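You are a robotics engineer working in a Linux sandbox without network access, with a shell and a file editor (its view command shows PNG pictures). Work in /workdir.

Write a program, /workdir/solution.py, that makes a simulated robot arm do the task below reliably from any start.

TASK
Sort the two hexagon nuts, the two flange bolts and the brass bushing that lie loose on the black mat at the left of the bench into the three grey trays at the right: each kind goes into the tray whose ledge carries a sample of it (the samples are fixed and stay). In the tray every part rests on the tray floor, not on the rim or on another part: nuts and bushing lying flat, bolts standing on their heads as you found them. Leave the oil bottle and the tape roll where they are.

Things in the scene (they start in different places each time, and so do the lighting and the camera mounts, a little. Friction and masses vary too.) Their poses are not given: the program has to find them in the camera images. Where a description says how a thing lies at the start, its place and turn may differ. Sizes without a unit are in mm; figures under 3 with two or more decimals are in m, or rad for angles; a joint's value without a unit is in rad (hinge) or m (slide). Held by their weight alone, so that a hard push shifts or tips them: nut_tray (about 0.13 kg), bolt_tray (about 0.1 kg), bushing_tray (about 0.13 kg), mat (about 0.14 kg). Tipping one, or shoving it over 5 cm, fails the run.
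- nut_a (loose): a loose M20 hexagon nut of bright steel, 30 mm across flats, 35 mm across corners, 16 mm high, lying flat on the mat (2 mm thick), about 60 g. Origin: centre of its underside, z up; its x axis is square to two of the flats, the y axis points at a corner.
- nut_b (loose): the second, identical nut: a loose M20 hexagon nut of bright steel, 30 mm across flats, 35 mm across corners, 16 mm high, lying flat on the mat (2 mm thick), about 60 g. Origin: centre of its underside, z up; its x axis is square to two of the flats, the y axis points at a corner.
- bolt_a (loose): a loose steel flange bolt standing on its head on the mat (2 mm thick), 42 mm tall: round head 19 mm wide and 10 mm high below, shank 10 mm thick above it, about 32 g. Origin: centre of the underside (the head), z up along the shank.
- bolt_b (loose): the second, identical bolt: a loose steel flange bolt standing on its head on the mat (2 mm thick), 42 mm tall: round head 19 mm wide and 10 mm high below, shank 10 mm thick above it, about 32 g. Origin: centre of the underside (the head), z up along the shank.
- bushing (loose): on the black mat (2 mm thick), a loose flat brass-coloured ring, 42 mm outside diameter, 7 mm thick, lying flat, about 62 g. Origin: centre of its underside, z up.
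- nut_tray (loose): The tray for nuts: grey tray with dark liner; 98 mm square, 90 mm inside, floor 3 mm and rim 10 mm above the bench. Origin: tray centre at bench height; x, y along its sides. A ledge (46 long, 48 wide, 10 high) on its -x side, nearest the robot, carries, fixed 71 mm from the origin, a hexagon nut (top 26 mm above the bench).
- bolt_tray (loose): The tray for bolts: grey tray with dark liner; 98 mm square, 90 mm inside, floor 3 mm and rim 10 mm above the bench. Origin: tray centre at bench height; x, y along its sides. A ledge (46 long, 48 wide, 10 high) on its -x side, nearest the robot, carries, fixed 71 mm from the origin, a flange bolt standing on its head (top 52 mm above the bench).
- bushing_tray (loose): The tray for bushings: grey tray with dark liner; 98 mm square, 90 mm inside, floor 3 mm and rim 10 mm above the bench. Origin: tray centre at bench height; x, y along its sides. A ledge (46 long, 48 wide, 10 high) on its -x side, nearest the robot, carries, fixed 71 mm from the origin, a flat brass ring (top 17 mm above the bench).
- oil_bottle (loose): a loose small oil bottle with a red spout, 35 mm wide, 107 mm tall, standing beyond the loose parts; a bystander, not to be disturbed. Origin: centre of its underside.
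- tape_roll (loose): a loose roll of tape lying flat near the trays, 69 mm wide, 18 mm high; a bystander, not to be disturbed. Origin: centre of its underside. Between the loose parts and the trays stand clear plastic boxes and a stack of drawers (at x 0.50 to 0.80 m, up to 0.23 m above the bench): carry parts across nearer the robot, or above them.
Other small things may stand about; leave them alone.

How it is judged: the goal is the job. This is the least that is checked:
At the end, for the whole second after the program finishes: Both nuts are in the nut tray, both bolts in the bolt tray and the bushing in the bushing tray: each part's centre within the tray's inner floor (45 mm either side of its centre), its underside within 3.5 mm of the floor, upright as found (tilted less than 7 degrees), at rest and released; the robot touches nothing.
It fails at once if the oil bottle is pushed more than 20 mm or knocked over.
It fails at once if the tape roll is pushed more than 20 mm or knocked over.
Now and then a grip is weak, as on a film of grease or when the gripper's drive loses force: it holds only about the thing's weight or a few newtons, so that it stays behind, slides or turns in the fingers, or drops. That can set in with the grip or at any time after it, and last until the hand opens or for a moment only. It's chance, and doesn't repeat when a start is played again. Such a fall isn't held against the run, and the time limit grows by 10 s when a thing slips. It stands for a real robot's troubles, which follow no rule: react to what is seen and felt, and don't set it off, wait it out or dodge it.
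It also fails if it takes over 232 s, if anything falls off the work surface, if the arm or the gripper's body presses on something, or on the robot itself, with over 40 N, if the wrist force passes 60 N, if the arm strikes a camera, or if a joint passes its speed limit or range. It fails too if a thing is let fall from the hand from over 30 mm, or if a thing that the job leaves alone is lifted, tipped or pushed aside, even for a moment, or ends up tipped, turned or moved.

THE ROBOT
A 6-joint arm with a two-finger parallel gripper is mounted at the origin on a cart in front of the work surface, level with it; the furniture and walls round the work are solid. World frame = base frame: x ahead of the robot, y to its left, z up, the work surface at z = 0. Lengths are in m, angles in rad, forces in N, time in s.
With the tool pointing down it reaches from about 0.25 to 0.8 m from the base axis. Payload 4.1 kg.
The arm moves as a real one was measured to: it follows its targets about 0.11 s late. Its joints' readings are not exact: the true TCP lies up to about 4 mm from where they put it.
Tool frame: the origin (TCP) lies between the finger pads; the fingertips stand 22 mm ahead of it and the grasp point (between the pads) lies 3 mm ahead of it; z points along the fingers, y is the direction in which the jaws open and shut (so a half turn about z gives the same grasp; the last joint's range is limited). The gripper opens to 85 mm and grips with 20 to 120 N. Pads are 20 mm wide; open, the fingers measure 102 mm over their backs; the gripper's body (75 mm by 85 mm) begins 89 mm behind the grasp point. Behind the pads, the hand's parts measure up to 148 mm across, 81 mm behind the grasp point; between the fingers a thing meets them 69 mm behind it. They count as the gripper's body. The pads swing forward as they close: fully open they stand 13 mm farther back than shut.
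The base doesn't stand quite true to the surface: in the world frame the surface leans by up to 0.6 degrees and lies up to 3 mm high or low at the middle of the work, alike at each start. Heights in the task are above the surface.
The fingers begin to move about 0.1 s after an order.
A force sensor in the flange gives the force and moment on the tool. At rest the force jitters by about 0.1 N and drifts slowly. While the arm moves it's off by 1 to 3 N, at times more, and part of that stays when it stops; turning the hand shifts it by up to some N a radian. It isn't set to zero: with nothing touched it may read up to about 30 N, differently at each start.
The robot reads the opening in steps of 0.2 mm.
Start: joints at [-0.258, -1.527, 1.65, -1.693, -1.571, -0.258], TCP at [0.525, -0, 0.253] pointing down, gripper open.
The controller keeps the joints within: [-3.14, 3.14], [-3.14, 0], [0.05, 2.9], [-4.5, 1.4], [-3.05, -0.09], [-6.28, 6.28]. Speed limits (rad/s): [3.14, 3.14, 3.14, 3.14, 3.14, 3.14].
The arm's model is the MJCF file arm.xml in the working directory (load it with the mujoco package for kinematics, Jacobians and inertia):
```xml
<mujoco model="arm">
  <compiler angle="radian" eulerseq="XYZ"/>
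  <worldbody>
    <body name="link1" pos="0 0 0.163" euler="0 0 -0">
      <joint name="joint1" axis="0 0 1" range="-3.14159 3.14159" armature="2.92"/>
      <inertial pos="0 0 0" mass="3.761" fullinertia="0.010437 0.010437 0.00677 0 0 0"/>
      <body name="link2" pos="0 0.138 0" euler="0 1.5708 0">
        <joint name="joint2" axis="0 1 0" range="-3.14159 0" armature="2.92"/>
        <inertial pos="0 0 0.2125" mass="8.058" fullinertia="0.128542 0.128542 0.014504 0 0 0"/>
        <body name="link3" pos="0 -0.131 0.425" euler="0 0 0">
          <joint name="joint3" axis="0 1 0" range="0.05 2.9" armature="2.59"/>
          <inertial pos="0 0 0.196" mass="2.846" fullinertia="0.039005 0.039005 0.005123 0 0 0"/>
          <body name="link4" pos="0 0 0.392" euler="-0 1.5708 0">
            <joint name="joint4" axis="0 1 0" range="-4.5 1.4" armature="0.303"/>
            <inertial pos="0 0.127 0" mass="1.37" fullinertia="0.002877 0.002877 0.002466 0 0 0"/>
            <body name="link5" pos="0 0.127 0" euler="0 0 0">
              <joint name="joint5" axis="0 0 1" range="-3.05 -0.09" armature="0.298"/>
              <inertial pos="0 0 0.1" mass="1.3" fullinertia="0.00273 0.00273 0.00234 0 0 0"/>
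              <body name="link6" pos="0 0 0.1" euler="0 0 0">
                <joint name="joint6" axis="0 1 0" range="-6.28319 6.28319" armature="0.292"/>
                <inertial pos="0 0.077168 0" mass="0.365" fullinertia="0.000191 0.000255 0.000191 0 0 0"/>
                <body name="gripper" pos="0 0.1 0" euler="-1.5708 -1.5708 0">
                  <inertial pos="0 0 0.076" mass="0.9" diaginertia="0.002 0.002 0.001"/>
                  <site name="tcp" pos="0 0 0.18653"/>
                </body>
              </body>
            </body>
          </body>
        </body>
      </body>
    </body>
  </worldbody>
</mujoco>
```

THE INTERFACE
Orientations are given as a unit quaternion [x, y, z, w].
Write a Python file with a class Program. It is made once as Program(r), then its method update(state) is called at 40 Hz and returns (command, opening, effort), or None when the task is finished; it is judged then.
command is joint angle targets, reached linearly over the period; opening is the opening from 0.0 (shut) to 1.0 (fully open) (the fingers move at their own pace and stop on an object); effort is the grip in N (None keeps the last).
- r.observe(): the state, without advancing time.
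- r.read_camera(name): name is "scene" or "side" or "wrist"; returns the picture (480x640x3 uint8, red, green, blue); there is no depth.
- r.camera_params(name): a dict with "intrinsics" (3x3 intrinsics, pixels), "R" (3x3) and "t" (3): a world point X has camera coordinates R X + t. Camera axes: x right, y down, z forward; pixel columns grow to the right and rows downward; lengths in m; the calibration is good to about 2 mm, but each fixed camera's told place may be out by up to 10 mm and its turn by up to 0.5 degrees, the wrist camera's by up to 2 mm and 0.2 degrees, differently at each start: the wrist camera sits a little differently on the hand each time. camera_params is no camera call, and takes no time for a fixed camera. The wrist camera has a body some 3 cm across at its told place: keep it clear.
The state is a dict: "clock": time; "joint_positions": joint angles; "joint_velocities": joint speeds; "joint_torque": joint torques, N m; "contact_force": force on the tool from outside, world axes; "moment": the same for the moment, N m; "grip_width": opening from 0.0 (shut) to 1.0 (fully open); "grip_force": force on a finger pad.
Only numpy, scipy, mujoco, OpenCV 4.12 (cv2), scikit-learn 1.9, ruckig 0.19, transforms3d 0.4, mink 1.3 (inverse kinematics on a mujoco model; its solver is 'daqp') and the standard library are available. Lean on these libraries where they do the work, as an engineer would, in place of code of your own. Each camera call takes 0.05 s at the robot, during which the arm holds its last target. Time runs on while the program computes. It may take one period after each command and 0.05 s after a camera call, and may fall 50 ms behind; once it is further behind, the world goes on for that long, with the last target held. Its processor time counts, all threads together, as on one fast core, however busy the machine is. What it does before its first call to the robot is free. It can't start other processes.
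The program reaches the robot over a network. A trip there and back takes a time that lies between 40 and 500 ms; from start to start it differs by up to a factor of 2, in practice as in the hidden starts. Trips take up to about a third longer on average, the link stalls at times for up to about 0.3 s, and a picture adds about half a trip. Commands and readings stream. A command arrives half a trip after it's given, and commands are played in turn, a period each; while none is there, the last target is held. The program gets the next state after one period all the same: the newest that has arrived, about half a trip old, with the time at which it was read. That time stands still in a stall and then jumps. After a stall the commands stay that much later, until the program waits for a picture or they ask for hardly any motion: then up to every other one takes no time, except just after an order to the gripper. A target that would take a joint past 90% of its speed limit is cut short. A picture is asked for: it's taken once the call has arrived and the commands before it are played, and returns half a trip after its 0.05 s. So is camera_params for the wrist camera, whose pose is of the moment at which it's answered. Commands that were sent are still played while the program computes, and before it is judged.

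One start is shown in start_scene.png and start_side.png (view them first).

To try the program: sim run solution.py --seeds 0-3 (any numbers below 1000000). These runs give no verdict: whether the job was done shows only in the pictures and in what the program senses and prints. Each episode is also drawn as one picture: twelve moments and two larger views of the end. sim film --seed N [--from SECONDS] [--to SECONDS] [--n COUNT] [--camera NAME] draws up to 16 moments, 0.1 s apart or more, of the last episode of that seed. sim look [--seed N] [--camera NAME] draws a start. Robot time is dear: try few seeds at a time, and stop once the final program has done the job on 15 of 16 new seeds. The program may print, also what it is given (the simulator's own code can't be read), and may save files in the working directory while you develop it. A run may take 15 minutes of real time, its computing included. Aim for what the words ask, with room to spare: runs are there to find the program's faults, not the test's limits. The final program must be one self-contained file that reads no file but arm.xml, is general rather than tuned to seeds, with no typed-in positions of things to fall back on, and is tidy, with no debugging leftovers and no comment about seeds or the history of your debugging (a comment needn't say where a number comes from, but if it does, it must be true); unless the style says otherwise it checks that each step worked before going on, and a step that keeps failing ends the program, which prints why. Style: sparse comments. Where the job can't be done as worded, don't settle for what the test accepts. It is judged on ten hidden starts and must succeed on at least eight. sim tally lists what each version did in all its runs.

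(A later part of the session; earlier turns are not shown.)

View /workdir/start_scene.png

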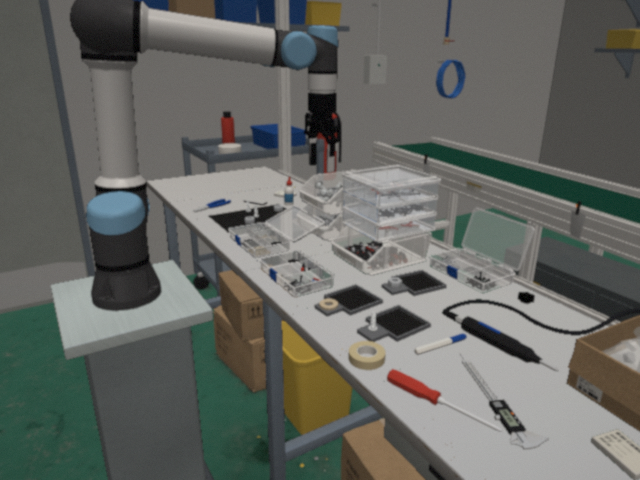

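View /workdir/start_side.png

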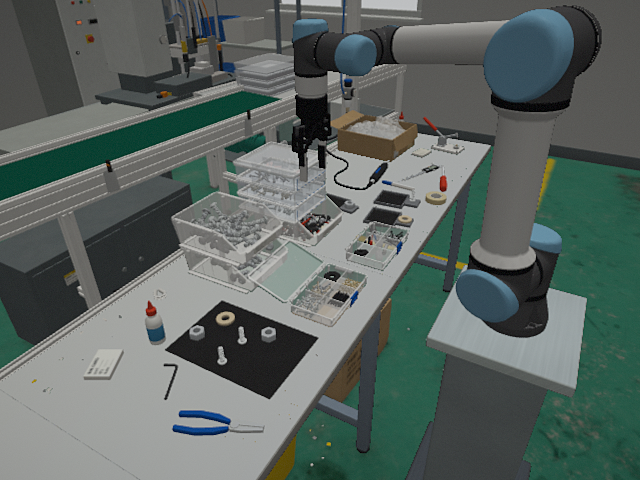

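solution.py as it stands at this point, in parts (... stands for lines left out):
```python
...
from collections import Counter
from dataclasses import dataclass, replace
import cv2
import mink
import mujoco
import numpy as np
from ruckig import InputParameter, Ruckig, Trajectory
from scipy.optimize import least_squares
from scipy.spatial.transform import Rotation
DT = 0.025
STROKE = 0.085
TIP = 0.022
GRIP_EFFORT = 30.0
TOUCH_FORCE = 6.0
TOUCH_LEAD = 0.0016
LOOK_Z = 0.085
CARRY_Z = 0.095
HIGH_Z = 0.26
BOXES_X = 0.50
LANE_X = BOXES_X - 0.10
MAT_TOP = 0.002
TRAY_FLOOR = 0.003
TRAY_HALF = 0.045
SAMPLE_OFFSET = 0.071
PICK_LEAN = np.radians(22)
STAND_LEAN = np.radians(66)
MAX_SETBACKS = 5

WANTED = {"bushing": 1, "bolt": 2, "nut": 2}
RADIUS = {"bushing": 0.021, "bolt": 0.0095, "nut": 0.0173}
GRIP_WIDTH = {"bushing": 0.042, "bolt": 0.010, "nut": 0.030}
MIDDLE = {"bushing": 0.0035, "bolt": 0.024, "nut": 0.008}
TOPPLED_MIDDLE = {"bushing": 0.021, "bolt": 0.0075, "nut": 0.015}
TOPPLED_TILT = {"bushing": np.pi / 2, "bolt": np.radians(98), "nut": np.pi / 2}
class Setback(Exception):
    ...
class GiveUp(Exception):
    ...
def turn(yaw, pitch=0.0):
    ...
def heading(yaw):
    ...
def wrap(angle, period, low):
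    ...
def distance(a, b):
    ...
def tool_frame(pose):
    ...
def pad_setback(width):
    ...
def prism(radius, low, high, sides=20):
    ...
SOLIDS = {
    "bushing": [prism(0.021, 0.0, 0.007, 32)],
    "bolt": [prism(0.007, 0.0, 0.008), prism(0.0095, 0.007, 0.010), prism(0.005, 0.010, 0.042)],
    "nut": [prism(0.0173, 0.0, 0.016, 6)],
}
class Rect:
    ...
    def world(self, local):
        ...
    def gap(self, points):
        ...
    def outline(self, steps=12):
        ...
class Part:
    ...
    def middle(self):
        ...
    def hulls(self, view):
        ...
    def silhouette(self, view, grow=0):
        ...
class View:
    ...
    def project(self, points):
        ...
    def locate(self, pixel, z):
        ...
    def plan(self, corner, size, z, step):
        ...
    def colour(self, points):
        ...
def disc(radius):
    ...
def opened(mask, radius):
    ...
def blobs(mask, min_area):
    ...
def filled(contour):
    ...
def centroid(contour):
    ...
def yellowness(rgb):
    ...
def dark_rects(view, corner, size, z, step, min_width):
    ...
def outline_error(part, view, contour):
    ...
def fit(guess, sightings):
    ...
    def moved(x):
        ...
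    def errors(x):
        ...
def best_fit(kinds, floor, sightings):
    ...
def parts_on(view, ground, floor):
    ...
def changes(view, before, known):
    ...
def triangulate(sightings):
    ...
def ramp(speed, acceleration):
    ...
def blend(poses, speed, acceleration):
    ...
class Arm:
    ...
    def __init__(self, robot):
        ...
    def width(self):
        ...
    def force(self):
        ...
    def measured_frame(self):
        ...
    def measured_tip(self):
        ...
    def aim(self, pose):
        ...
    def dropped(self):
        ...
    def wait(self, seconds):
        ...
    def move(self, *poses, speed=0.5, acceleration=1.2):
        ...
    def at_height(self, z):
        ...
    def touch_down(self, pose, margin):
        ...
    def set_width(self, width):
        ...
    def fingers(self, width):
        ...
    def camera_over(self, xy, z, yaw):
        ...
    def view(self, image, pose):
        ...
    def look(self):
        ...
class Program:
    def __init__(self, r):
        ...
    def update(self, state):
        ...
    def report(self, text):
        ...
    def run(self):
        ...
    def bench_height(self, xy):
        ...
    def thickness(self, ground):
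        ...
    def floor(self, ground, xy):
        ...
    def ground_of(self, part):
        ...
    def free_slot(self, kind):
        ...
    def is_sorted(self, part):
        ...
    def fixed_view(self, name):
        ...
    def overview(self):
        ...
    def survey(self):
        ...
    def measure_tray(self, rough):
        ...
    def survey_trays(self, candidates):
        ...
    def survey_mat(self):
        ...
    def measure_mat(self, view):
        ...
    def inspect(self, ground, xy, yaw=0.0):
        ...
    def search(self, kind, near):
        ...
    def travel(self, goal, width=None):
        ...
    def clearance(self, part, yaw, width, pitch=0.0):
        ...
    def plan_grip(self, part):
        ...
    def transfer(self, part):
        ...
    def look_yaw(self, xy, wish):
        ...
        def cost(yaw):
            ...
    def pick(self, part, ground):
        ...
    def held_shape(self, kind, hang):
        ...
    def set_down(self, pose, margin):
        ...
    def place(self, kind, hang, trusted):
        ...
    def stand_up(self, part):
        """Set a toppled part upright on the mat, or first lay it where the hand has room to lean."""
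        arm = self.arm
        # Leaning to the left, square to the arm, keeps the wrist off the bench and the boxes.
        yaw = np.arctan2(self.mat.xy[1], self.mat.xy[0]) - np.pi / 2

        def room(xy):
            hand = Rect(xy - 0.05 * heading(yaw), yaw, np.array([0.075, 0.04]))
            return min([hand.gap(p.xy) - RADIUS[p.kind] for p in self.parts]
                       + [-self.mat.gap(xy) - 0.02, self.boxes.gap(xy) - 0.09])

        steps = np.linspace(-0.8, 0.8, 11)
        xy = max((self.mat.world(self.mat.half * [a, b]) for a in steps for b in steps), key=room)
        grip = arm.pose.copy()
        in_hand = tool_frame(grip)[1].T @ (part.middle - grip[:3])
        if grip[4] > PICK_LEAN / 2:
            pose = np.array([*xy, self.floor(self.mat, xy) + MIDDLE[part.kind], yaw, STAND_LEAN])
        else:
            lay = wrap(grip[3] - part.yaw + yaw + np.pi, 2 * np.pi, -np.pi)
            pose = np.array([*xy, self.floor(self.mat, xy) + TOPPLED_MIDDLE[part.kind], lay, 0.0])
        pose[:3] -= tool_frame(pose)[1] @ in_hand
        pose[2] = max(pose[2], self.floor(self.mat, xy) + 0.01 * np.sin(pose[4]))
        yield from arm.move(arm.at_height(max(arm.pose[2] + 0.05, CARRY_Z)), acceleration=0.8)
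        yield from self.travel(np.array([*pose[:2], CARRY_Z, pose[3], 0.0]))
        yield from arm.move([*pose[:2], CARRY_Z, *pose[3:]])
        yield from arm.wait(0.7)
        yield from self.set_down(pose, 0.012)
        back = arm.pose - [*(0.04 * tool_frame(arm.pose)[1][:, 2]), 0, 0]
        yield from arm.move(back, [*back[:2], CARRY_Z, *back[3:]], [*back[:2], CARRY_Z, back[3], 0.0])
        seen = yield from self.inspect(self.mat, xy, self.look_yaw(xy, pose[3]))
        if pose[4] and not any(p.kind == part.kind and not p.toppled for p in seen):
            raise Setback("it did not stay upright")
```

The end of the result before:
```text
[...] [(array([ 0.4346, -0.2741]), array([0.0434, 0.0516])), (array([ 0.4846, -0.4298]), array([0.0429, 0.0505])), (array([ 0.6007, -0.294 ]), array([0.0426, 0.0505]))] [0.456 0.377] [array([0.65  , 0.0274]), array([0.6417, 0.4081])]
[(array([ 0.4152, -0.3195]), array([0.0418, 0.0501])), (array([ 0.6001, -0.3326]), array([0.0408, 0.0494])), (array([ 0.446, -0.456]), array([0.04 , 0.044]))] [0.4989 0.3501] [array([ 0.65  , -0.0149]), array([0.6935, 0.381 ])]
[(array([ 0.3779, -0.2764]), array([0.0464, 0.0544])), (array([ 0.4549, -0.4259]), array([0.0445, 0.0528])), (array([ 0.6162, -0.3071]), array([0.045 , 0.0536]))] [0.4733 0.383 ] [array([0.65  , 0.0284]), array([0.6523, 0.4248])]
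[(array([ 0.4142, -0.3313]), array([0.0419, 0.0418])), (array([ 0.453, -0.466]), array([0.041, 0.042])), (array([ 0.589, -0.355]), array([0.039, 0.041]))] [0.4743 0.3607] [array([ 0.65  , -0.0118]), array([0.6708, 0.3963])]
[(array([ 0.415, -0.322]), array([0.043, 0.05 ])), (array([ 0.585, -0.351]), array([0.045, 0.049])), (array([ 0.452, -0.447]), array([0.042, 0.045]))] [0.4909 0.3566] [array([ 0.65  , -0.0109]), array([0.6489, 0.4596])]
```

```bash
cd /workdir; sed -i 's/^STAND_LEAN = np.radians(66)/STAND_LEAN = np.radians(-66)/; s/+ 0.01 \* np.sin(pose\[4\]))/- 0.01 * np.sin(pose[4]))/' solution.py
cat > hook.py <<'E'

import pickle
np.set_printoptions(precision=4,suppress=True,linewidth=150)
_P=Program
class Spy:
    def __init__(s,r): s.r=r; s.D=[]; s.p=None
    def observe(s): return s.r.observe()
    def camera_params(s,n): return s.r.camera_params(n)
    def read_camera(s,n):
        im=s.r.read_camera(n); a=s.p.arm
        if n=='wrist': v=a.view(im,a.pose); c=(v.intrinsics,v.rot,v.eye,v.clear_rows)
        else: k=s.r.camera_params(n); c=(k['intrinsics'],k['R'],-k['R'].T@k['t'],480)
        s.D.append((n,a.state['clock'],im.copy(),c,a.pose.copy())); return im
class Program(_P):
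    def __init__(s,r):
        s.spy=Spy(r); s.spy.p=s; super().__init__(s.spy); s.L=[]
        s.tag='%d'%abs(s.arm.state['contact_force'][0]*1000); print('tag',s.tag,s.arm.camera_offset)
        td=s.arm.touch_down
        def touch(pose,margin,*a,**k):
            t=s.arm.state['clock']; z=yield from td(pose,margin,*a,**k)
            s.report(f"  touch {pose} err {1e3*(z-pose[2]):.1f} margin {margin*1e3:.1f} w {s.arm.width*1e3:.1f} gf {s.arm.state['grip_force']:.0f} took {s.arm.state['clock']-t:.1f}"); return z
        s.arm.touch_down=touch
    def survey(s):
        yield from super().survey(); s.report(f"survey {s.arm.camera_offset} {[p.kind for p in s.parts]} { {k:t.xy for k,t in s.trays.items()} }")
    def tamper(s,out): return out
    def update(s,st):
        out=None
        try: out=super().update(st)
        finally:
            s.L.append([st['clock'],*s.arm.pose,s.arm.opening,st['grip_width'],st['grip_force'],*st['contact_force']])
            if out is None:
                pickle.dump((s.spy.D,np.array(s.L)),open(f'd/{s.tag}.pkl','wb'))
                if s.trays: print([(p.kind,((p.xy-s.trays[p.kind].xy)@turn(s.trays[p.kind].yaw)[:2,:2]*1e3).round(1).tolist()) for p in s.parts])
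        return s.tamper(out) if out else out
E
cat solution.py hook.py > dev.py; time sim run dev.py --seeds 0-1
```

```text
seed 0: stopped at 219.81 s: the program stopped with an error, or used up its computing time (219.81 s, 9.89 s of it while the program computed)
  peaks (forces smoothed over 0.04 s; joint_speed as a share of its limit): {'wrist_N': 29.38, 'joint_speed': 0.63}
  printed:
    Traceback (most recent call last):
      File "/workdir/dev.py", line 921, in update
        pickle.dump((s.spy.D,np.array(s.L)),open(f'd/{s.tag}.pkl','wb'))
        ~~~~~~~~~~~^^^^^^^^^^^^^^^^^^^^^^^^^^^^^^^^^^^^^^^^^^^^^^^^^^^^^
    OSError: [Errno 27] File too large
    tag 5643 [ 0.0732 -0.0083 -0.1658]
    21.4 s: survey [ 0.075  -0.0077 -0.1658] ['bushing', 'nut', 'nut', 'bolt', 'bolt'] {'bushing': array([ 0.3902, -0.292 ]), 'nut': array([ 0.6336, -0.3099]), 'bolt': array([ 0.4851, -0.4201])}
    31.0 s:   touch [ 0.479   0.3148 -0.0023  1.5708  0.    ] err 0.2 margin 9.0 w 56.1 gf 3 took 6.2
    32.8 s: bushing: the fingers closed to 38 mm
    39.6 s: bushing: found at [0.479 0.316 0.006]
    47.0 s:   touch [ 0.4794  0.3145 -0.0021  1.5708  0.    ] err -0.0 margin 2.0 w 56.1 gf 4 took 4.8
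    48.9 s: bushing: the fingers closed to 38 mm
    61.8 s: bushing: it is nowhere to be seen
    72.7 s: bushing: found at [0.479 0.315 0.006]
    80.0 s:   touch [ 0.4798  0.3145 -0.0021  1.5708  0.    ] err 0.0 margin 2.0 w 56.1 gf 3 took 5.0
    81.8 s: bushing: the fingers closed to 38 mm
    86.8 s: bushing: found at [0.48  0.315 0.005]
    94.0 s:   touch [ 0.4802  0.3146 -0.0021  1.5708  0.    ] err -0.0 margin 2.0 w 56.1 gf 4 took 4.9
    95.8 s: bushing: the fingers closed to 38 mm
    101.5 s: bolt: the fingers closed to 7 mm
    113.2 s: bolt: it is nowhere to be seen
    124.1 s: bolt: it is nowhere to be seen
    135.2 s: bolt: it is nowhere to be seen
    146.2 s: bolt: found on its side at [0.483 0.318 0.008]
    158.8 s:   touch [ 0.4644 -0.4264  0.0172  0.0624  0.    ] err 4.5 margin 9.0 w 7.1 gf 33 took 3.4
    174.1 s:   touch [ 0.5077 -0.4143  0.0217  0.0629  0.    ] err -0.2 margin 2.5 w 7.1 gf 33 took 2.9
    179.6 s: bolt: it is not where it was last seen
    185.0 s:   touch [ 0.4182  0.3562  0.0001 -0.1991  0.    ] err -0.1 margin 2.9 w 44.1 gf 3 took 3.6
    189.8 s: nut: it may have shifted in the fingers, lowering it slowly
    197.5 s:   touch [ 0.6122 -0.3126  0.008  -0.1095  0.    ] err -0.8 margin 18.7 w 28.0 gf 31 took 7.7
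    207.5 s:   touch [0.5651 0.3592 0.0001 0.3536 0.    ] err -0.3 margin 3.2 w 44.1 gf 3 took 3.8
    216.4 s:   touch [ 0.657  -0.3077  0.008  -0.1096  0.    ] err -0.9 margin 4.2 w 27.9 gf 32 took 3.7
    219.1 s: giving up: repeated setbacks {'bushing': 5, 'bolt': 5}; 4 of 5 parts are sorted
seed 1: ran (147.94 s, 0.44 s of it while the program computed)
  peaks (forces smoothed over 0.04 s; joint_speed as a share of its limit): {'wrist_N': 35.66, 'joint_speed': 0.58}
  printed:
    tag 1605 [ 0.0732 -0.0083 -0.1658]
    21.6 s: survey [ 0.0747 -0.0062 -0.1658] ['bushing', 'nut', 'nut', 'bolt', 'bolt'] {'bushing': array([ 0.3917, -0.2786]), 'nut': array([ 0.4985, -0.4254]), 'bolt': array([ 0.6118, -0.3253])}
    29.6 s:   touch [ 0.4871  0.3335 -0.0023  0.      0.    ] err 0.1 margin 9.0 w 56.1 gf 3 took 5.3
    31.3 s: bushing: the fingers closed to 38 mm
    35.2 s: bushing: found at [0.487 0.334 0.005]
    40.9 s:   touch [ 0.4872  0.3337 -0.0022  0.      0.    ] err 0.0 margin 2.0 w 56.1 gf 3 took 3.5
    42.8 s: bushing: the fingers closed to 38 mm
    46.7 s: bushing: found at [0.487 0.334 0.006]
    52.4 s:   touch [ 0.4872  0.3338 -0.0022  0.      0.    ] err -0.0 margin 2.0 w 56.1 gf 3 took 3.3
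    54.3 s: bushing: the fingers closed to 38 mm
    58.2 s: bushing: found at [0.487 0.334 0.005]
    63.8 s:   touch [ 0.4873  0.3339 -0.0022  0.      0.    ] err 0.0 margin 2.0 w 56.1 gf 3 took 3.3
    65.5 s: bushing: the fingers closed to 38 mm
    69.4 s: bushing: found at [0.487 0.334 0.006]
    74.9 s:   touch [ 0.4874  0.334  -0.0022  0.      0.    ] err 0.0 margin 2.0 w 56.1 gf 3 took 3.2
    76.2 s: bushing: the fingers closed to 38 mm
    88.4 s:   touch [ 0.5907 -0.33    0.0171 -0.0161  0.    ] err 3.9 margin 9.0 w 7.3 gf 33 took 3.7
    104.5 s:   touch [ 0.6347 -0.3228  0.021  -0.0175  0.    ] err -0.4 margin 2.5 w 7.1 gf 33 took 3.1
    114.7 s:   touch [ 0.5     0.4376  0.     -0.3148  0.    ] err -0.5 margin 3.3 w 44.1 gf 3 took 3.8
    119.9 s: nut: it may have shifted in the fingers, lowering it slowly
    126.0 s:   touch [ 0.4782 -0.4328  0.0075  0.1138  0.    ] err 5.8 margin 18.8 w 27.2 gf 38 took 6.1
    135.0 s:   touch [0.4028 0.3178 0.     0.2652 0.    ] err 0.1 margin 3.0 w 44.1 gf 3 took 3.5
    143.1 s:   touch [ 0.5206 -0.4201  0.0075  0.1154  0.    ] err 0.3 margin 3.4 w 27.9 gf 31 took 3.3
    145.9 s: giving up: repeated setbacks {'bushing': 5}; 4 of 5 parts are sorted
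    [('nut', [21.1, 4.8]), ('nut', [-22.2, -3.0]), ('bolt', [21.1, 4.7]), ('bolt', [-22.1, -3.2])]
seed 0 drawn, picture: /workdir/pics/film_4_0.png
seed 1 drawn, picture: /workdir/pics/film_4_1.png
2 run

real	6m39.872s
user	0m0.026s
sys	0m0.008s
```

View /workdir/pics/film_4_1.png

```bash
cd /workdir; cat > mont.py <<'E'
import cv2,numpy as np,pickle,sys,glob
def load(tag):
    D,L=pickle.load(open(f'd/{tag}.pkl','rb'))
    if D is None: D=[pickle.load(open(f,'rb')) for f in sorted(glob.glob(f'd/{tag}_*.pk'))]
    return D,L
if __name__=='__main__':
    D,L=load(sys.argv[1]); t0,t1=map(float,sys.argv[2:4])
    a=[cv2.putText(d[2][...,::-1].copy(),f'{i} {d[1]:.1f}',(5,470),0,.8,(0,0,255),2) for i,d in enumerate(D) if t0<=d[1]<=t1][:12]
    while len(a)%3: a.append(a[0]*0)
    cv2.imwrite('m.png',np.vstack([np.hstack(a[i:i+3]) for i in range(0,len(a),3)]))
E
python3 mont.py 1605 93 146
python3 -c "
from mont import *
np.set_printoptions(precision=3,suppress=True,linewidth=150)
D,L=load(1605)
for l in L[(L[:,0]>110.5)&(L[:,0]<128)][::5]: print(l[[0,1,2]],round(l[3]*1e3,1),round(l[6]*85,1),round(l[7]*85,1),l[8:].round(1))"
```

View /workdir/m.png

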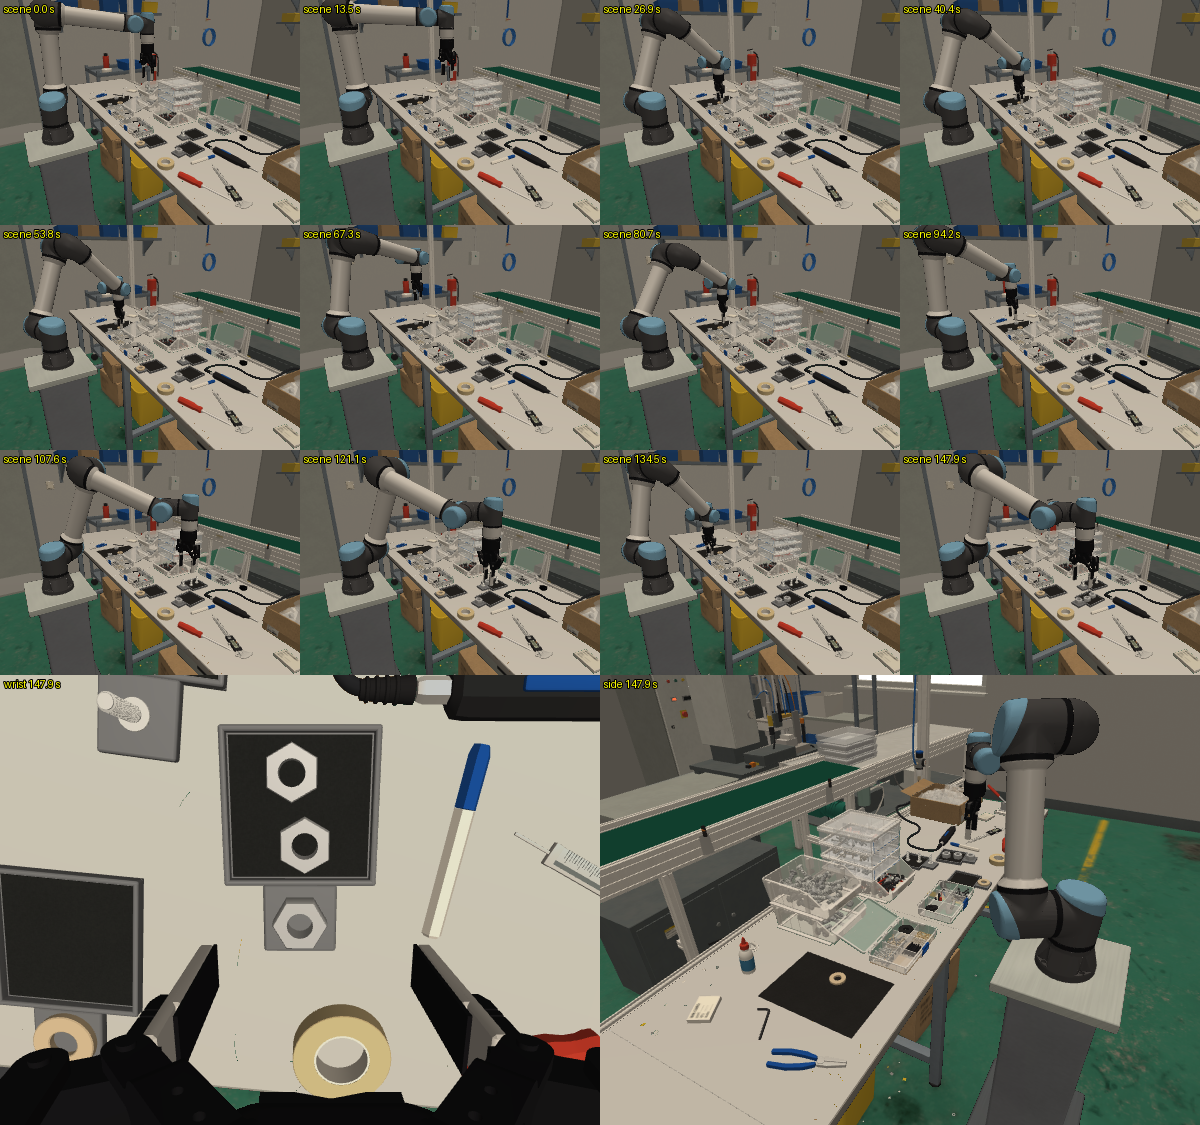

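```text
[110.525   0.427   0.455] 85.0 85.0 85.0 [  0.    0.4 -12.5  -3.7]
[110.642   0.427   0.455] 85.0 85.0 85.0 [  0.    1.3 -10.6  -5.3]
[110.742   0.427   0.455] 85.0 85.0 85.0 [  0.   -0.  -10.   -4.1]
[110.892   0.427   0.455] 85.0 85.0 85.0 [  0.    0.2 -10.1  -4. ]
[111.6     0.429   0.454] 85.0 44.0 85.0 [  0.    0.3 -11.7  -4. ]
[111.775   0.441   0.452] 85.0 44.0 85.0 [  0.    0.4 -11.6  -4.1]
[111.9     0.463   0.446] 85.0 44.0 85.0 [  0.    0.6 -11.4  -4. ]
[112.033   0.486   0.441] 85.0 44.0 85.0 [  0.    0.2 -11.7  -3.8]
[112.158   0.498   0.438] 82.9 44.0 67.9 [  0.   -0.5 -10.9  -4.5]
[112.258   0.5     0.438] 70.4 44.0 53.0 [  0.    0.  -11.   -4.3]
[112.408   0.5     0.438] 46.9 44.0 44.1 [  0.    0.1 -10.8  -4.4]
[112.492   0.5     0.438] 22.1 44.0 44.1 [  0.    0.5 -10.8  -4.3]
[112.583   0.5     0.438] 7.0 44.0 44.1 [  0.    1.5 -11.5  -3.8]
[112.783   0.5     0.438] 3.3 44.0 44.1 [  0.    0.9 -10.6  -3.2]
[112.892   0.5     0.438] 3.3 44.0 44.1 [  0.    0.5 -10.7  -3.7]
[113.008   0.5     0.438] 3.3 44.0 44.1 [  0.   -0.1 -10.8  -4.4]
[113.158   0.5     0.438] 3.3 44.0 44.1 [  0.   -0.  -10.5  -5.3]
[113.267   0.5     0.438] 3.1 44.0 44.1 [  0.    0.3 -11.1  -4.6]
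[113.375   0.5     0.438] 2.4 44.0 44.1 [  0.    0.4 -11.4  -4.2]
[113.525   0.5     0.438] 1.7 44.0 44.1 [  0.    0.1 -11.1  -4.5]
[113.65    0.5     0.438] 1.6 44.0 44.1 [  0.    0.3 -11.1  -4.2]
[113.783   0.5     0.438] 1.1 44.0 44.1 [  0.    0.1 -11.1  -4.4]
[113.892   0.5     0.438] 0.4 44.0 44.1 [  0.    0.2 -11.1  -4.2]
[114.017   0.5     0.438] 0.1 44.0 44.1 [  0.    0.3 -11.2  -3.9]
[114.15    0.5     0.438] -0.1 44.0 44.1 [  0.    0.1 -11.   -4. ]
[114.275   0.5     0.438] -0.8 44.0 44.1 [  0.    0.  -11.   -3.9]
[114.358   0.5     0.438] -1.2 44.0 44.1 [  0.    0.1 -10.9  -4. ]
[114.517   0.5     0.438] -1.6 44.0 44.1 [  0.    0.1 -11.2  -3.9]
[114.608   0.5     0.438] -1.9 44.0 44.1 [  0.    0.2 -11.   -3.8]
[114.767   0.5     0.438] -1.4 44.0 44.1 [  3.9  -2.8 -12.4   3.7]
[114.892   0.5     0.438] 2.0 44.0 44.1 [  6.7  -5.1 -13.8   9.6]
[114.958   0.5     0.438] 2.1 0.0 44.1 [  7.   -5.5 -14.4  10. ]
[115.142   0.5     0.438] 2.1 0.0 44.1 [  9.2  -7.  -14.9  14.2]
[115.267   0.5     0.438] 2.1 0.0 44.1 [  0.    0.1 -11.4  -4.7]
[115.4     0.5     0.438] 2.1 0.0 42.7 [  0.    0.5 -11.1  -4.1]
[115.525   0.5     0.438] 2.1 0.0 28.0 [ 31.5   0.7 -10.7  -4.4]
[115.658   0.5     0.438] 2.1 0.0 28.0 [ 31.8   0.1 -11.1  -1.8]
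[116.292   0.5     0.438] 4.2 0.0 28.0 [ 31.8   0.  -11.3  -1.9]
[116.417   0.5     0.438] 16.7 0.0 28.0 [ 31.8   0.  -11.1  -1.7]
[116.558   0.5     0.438] 40.9 0.0 28.0 [ 31.8   0.  -11.2  -1.4]
[116.683   0.5     0.438] 68.4 0.0 28.0 [ 31.5   0.1 -11.   -5.8]
[116.783   0.5     0.438] 87.7 0.0 28.0 [ 31.5   0.6 -10.9  -6.1]
[116.858   0.5     0.438] 94.7 0.0 28.0 [ 31.5   0.1 -10.9  -6.4]
[116.983   0.5     0.437] 95.0 0.0 28.0 [ 31.5  -0.1 -11.4  -3.1]
[117.183   0.496   0.43 ] 95.0 0.0 28.0 [ 31.5   0.2 -11.5  -5. ]
[117.275   0.483   0.408] 95.0 0.0 28.0 [ 31.5   0.5 -10.6  -4.7]
[117.408   0.461   0.369] 95.0 0.0 28.0 [ 31.5   0.1 -10.7  -4.6]
[117.542   0.435   0.323] 95.0 0.0 28.0 [ 31.5   0.7 -10.   -5.5]
[117.683   0.415   0.287] 95.0 0.0 28.0 [31.5  1.4 -9.6 -4.5]
[117.8     0.403   0.261] 95.0 0.0 28.0 [31.5  0.6 -8.6 -5.5]
[117.933   0.4     0.233] 95.0 0.0 28.0 [ 31.5   1.8 -11.   -5.5]
[118.042   0.4     0.192] 95.0 0.0 28.0 [ 31.5  -0.9 -10.6  -4.4]
[118.175   0.4     0.134] 95.0 0.0 28.0 [ 31.5   0.1 -11.2  -5.5]
[118.267   0.4     0.071] 95.0 0.0 28.0 [ 31.5   0.4 -11.   -4.6]
[118.425   0.4     0.009] 95.0 0.0 28.0 [31.5  0.6 -9.4 -5. ]
[118.55    0.4    -0.054] 95.0 0.0 28.0 [31.5  1.4 -9.6 -5. ]
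[118.658   0.4    -0.115] 95.0 0.0 28.0 [ 31.5   1.2 -10.6  -4.3]
[118.8     0.4    -0.167] 95.0 0.0 28.0 [ 31.5   1.4 -10.3  -5.2]
[118.933   0.4    -0.2  ] 95.0 0.0 28.0 [ 31.5   1.1 -11.1  -5.3]
[119.025   0.404  -0.225] 95.0 0.0 28.0 [ 31.5   2.2 -10.1  -4.7]
[119.167   0.414  -0.255] 95.0 0.0 28.0 [31.5  2.  -9.4 -4.5]
[119.225   0.431  -0.3  ] 95.0 0.0 28.0 [ 31.5   2.4 -10.   -4.7]
[119.392   0.45   -0.353] 95.0 0.0 28.0 [31.5  1.9 -9.1 -4.8]
[119.55    0.465  -0.397] 95.0 0.0 28.0 [ 31.5   2.5 -11.9  -5.1]
[119.667   0.475  -0.423] 95.0 0.0 28.0 [31.5  0.8 -7.6 -4.5]
[119.733   0.478  -0.432] 95.0 0.0 28.0 [31.5  1.  -8.6 -4.4]
[120.558   0.478  -0.433] 94.9 0.0 28.0 [31.5  2.2 -9.6 -4.7]
[120.675   0.478  -0.433] 89.4 0.0 28.0 [31.5  2.  -9.5 -4.7]
[120.817   0.478  -0.433] 72.2 0.0 28.0 [ 31.5   1.9 -10.   -5. ]
[120.925   0.478  -0.433] 49.0 0.0 28.0 [31.5  2.1 -9.9 -5. ]
[121.042   0.478  -0.433] 31.8 0.0 28.0 [31.5  2.1 -9.6 -4.7]
[121.192   0.478  -0.433] 26.5 0.0 28.0 [ 31.5   2.3 -10.2  -3.1]
[121.325   0.478  -0.433] 26.4 0.0 28.0 [ 31.5   2.7 -10.2  -4.1]
[121.458   0.478  -0.433] 26.4 0.0 28.0 [ 31.5   2.9 -10.   -5.3]
[121.55    0.478  -0.433] 26.4 0.0 28.0 [31.5  1.8 -9.9 -6. ]
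[121.692   0.478  -0.433] 26.2 0.0 28.0 [31.5  2.6 -9.7 -5.4]
[121.825   0.478  -0.433] 25.5 0.0 28.0 [31.5  2.2 -9.8 -4.5]
[121.958   0.478  -0.433] 24.7 0.0 29.1 [18.2  2.4 -9.8 -4.5]
[122.033   0.478  -0.433] 24.7 0.0 27.2 [37.2  2.5 -9.9 -5. ]
[122.108   0.478  -0.433] 24.6 0.0 27.2 [37.   2.5 -9.7 -4.6]
[122.317   0.478  -0.433] 23.9 0.0 27.2 [37.   2.3 -9.9 -4.9]
[122.442   0.478  -0.433] 23.2 0.0 27.2 [ 37.    2.4 -10.2  -4.7]
[122.575   0.478  -0.433] 23.0 0.0 27.2 [ 37.    2.3 -10.1  -4.4]
[122.683   0.478  -0.433] 22.8 0.0 27.2 [ 37.    2.4 -10.   -4.4]
[122.8     0.478  -0.433] 22.2 0.0 27.2 [37.   2.6 -9.7 -4.4]
[122.933   0.478  -0.433] 21.5 0.0 27.2 [ 37.    2.1 -10.1  -4.7]
[123.083   0.478  -0.433] 21.3 0.0 27.2 [ 37.    2.7 -10.   -4.2]
[123.183   0.478  -0.433] 21.0 0.0 27.2 [37.   2.3 -9.8 -4.1]
[123.3     0.478  -0.433] 20.4 0.0 27.2 [ 37.    2.5 -10.   -4.3]
[123.425   0.478  -0.433] 19.9 0.0 27.2 [37.   2.3 -9.9 -4.5]
[123.567   0.478  -0.433] 19.7 0.0 27.2 [37.   2.6 -9.8 -4.1]
[123.658   0.478  -0.433] 19.4 0.0 27.2 [37.   2.7 -9.7 -4.4]
[123.833   0.478  -0.433] 18.9 0.0 27.2 [37.   2.7 -9.6 -4.8]
[123.9     0.478  -0.433] 18.4 0.0 27.2 [ 37.    2.4 -10.2  -4.6]
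[124.083   0.478  -0.433] 17.9 0.0 27.2 [37.   2.2 -9.8 -4.4]
[124.192   0.478  -0.433] 17.7 0.0 27.2 [37.   2.5 -9.6 -4.7]
[124.325   0.478  -0.433] 17.3 0.0 27.2 [37.   2.5 -9.9 -4.5]
[124.45    0.478  -0.433] 16.7 0.0 27.2 [37.   2.4 -9.9 -4.5]
[124.55    0.478  -0.433] 16.3 0.0 27.2 [37.   2.2 -9.9 -4.6]
[124.692   0.478  -0.433] 16.0 0.0 27.2 [37.   2.1 -9.6 -4.6]
[124.833   0.478  -0.433] 15.4 0.0 27.2 [37.   2.2 -9.9 -4.4]
[124.942   0.478  -0.433] 14.9 0.0 27.2 [37.   2.5 -9.8 -4.4]
[125.042   0.478  -0.433] 14.6 0.0 27.2 [37.   2.4 -9.9 -4.7]
[125.2     0.478  -0.433] 14.1 0.0 27.2 [ 37.    2.4 -10.   -4.5]
[125.333   0.478  -0.433] 13.7 0.0 27.2 [ 37.    2.5 -10.1  -4.8]
[125.45    0.478  -0.433] 13.3 0.0 27.2 [37.   2.2 -9.9 -4.4]
[125.542   0.478  -0.433] 13.0 0.0 27.2 [ 37.    2.3 -10.1  -4.4]
[125.683   0.478  -0.433] 12.4 0.0 27.2 [ 37.    2.3 -10.   -4.8]
[125.8     0.478  -0.433] 12.0 0.0 27.2 [ 37.1   2.5 -10.1  -4.4]
[125.942   0.478  -0.433] 11.8 0.0 27.2 [37.4  1.9 -9.4 -0.4]
[126.067   0.478  -0.433] 12.9 0.0 27.2 [37.8  1.6 -8.6  3.9]
[126.117   0.478  -0.433] 13.6 38.2 27.2 [37.9  1.6 -8.6  5.5]
[126.333   0.478  -0.433] 13.6 38.2 27.2 [38.3  0.5 -8.1 10.7]
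[126.417   0.478  -0.433] 13.6 38.2 27.2 [38.1  1.3 -8.9  7.1]
[126.483   0.478  -0.433] 13.6 38.2 27.2 [ 37.3   2.6 -10.9  -1.6]
[126.7     0.478  -0.433] 13.6 38.2 37.8 [  0.    2.  -10.1  -4. ]
[126.817   0.478  -0.433] 13.6 38.2 38.1 [  0.    2.2 -10.4  -4.1]
[126.908   0.478  -0.433] 13.7 38.2 38.1 [  0.    2.2 -10.2  -4.3]
[127.075   0.478  -0.433] 19.0 38.2 38.1 [  0.    2.1 -10.   -4. ]
[127.175   0.478  -0.433] 40.5 38.2 38.1 [ 0.   2.3 -9.8 -4.3]
[127.325   0.478  -0.433] 67.8 38.2 38.1 [  0.    2.1 -10.2  -4.2]
[127.45    0.478  -0.433] 83.2 38.2 38.1 [ 0.   2.  -9.5 -5.2]
[127.558   0.478  -0.433] 85.0 38.2 38.1 [ 0.   2.5 -9.2 -5.7]
[127.675   0.478  -0.433] 87.8 85.0 38.1 [ 0.   2.5 -9.5 -5.1]
[127.817   0.478  -0.433] 94.4 85.0 38.1 [ 0.   2.7 -9.7 -3.2]
[127.925   0.47   -0.434] 95.0 85.0 38.1 [ 0.   2.2 -9.6 -4. ]
```

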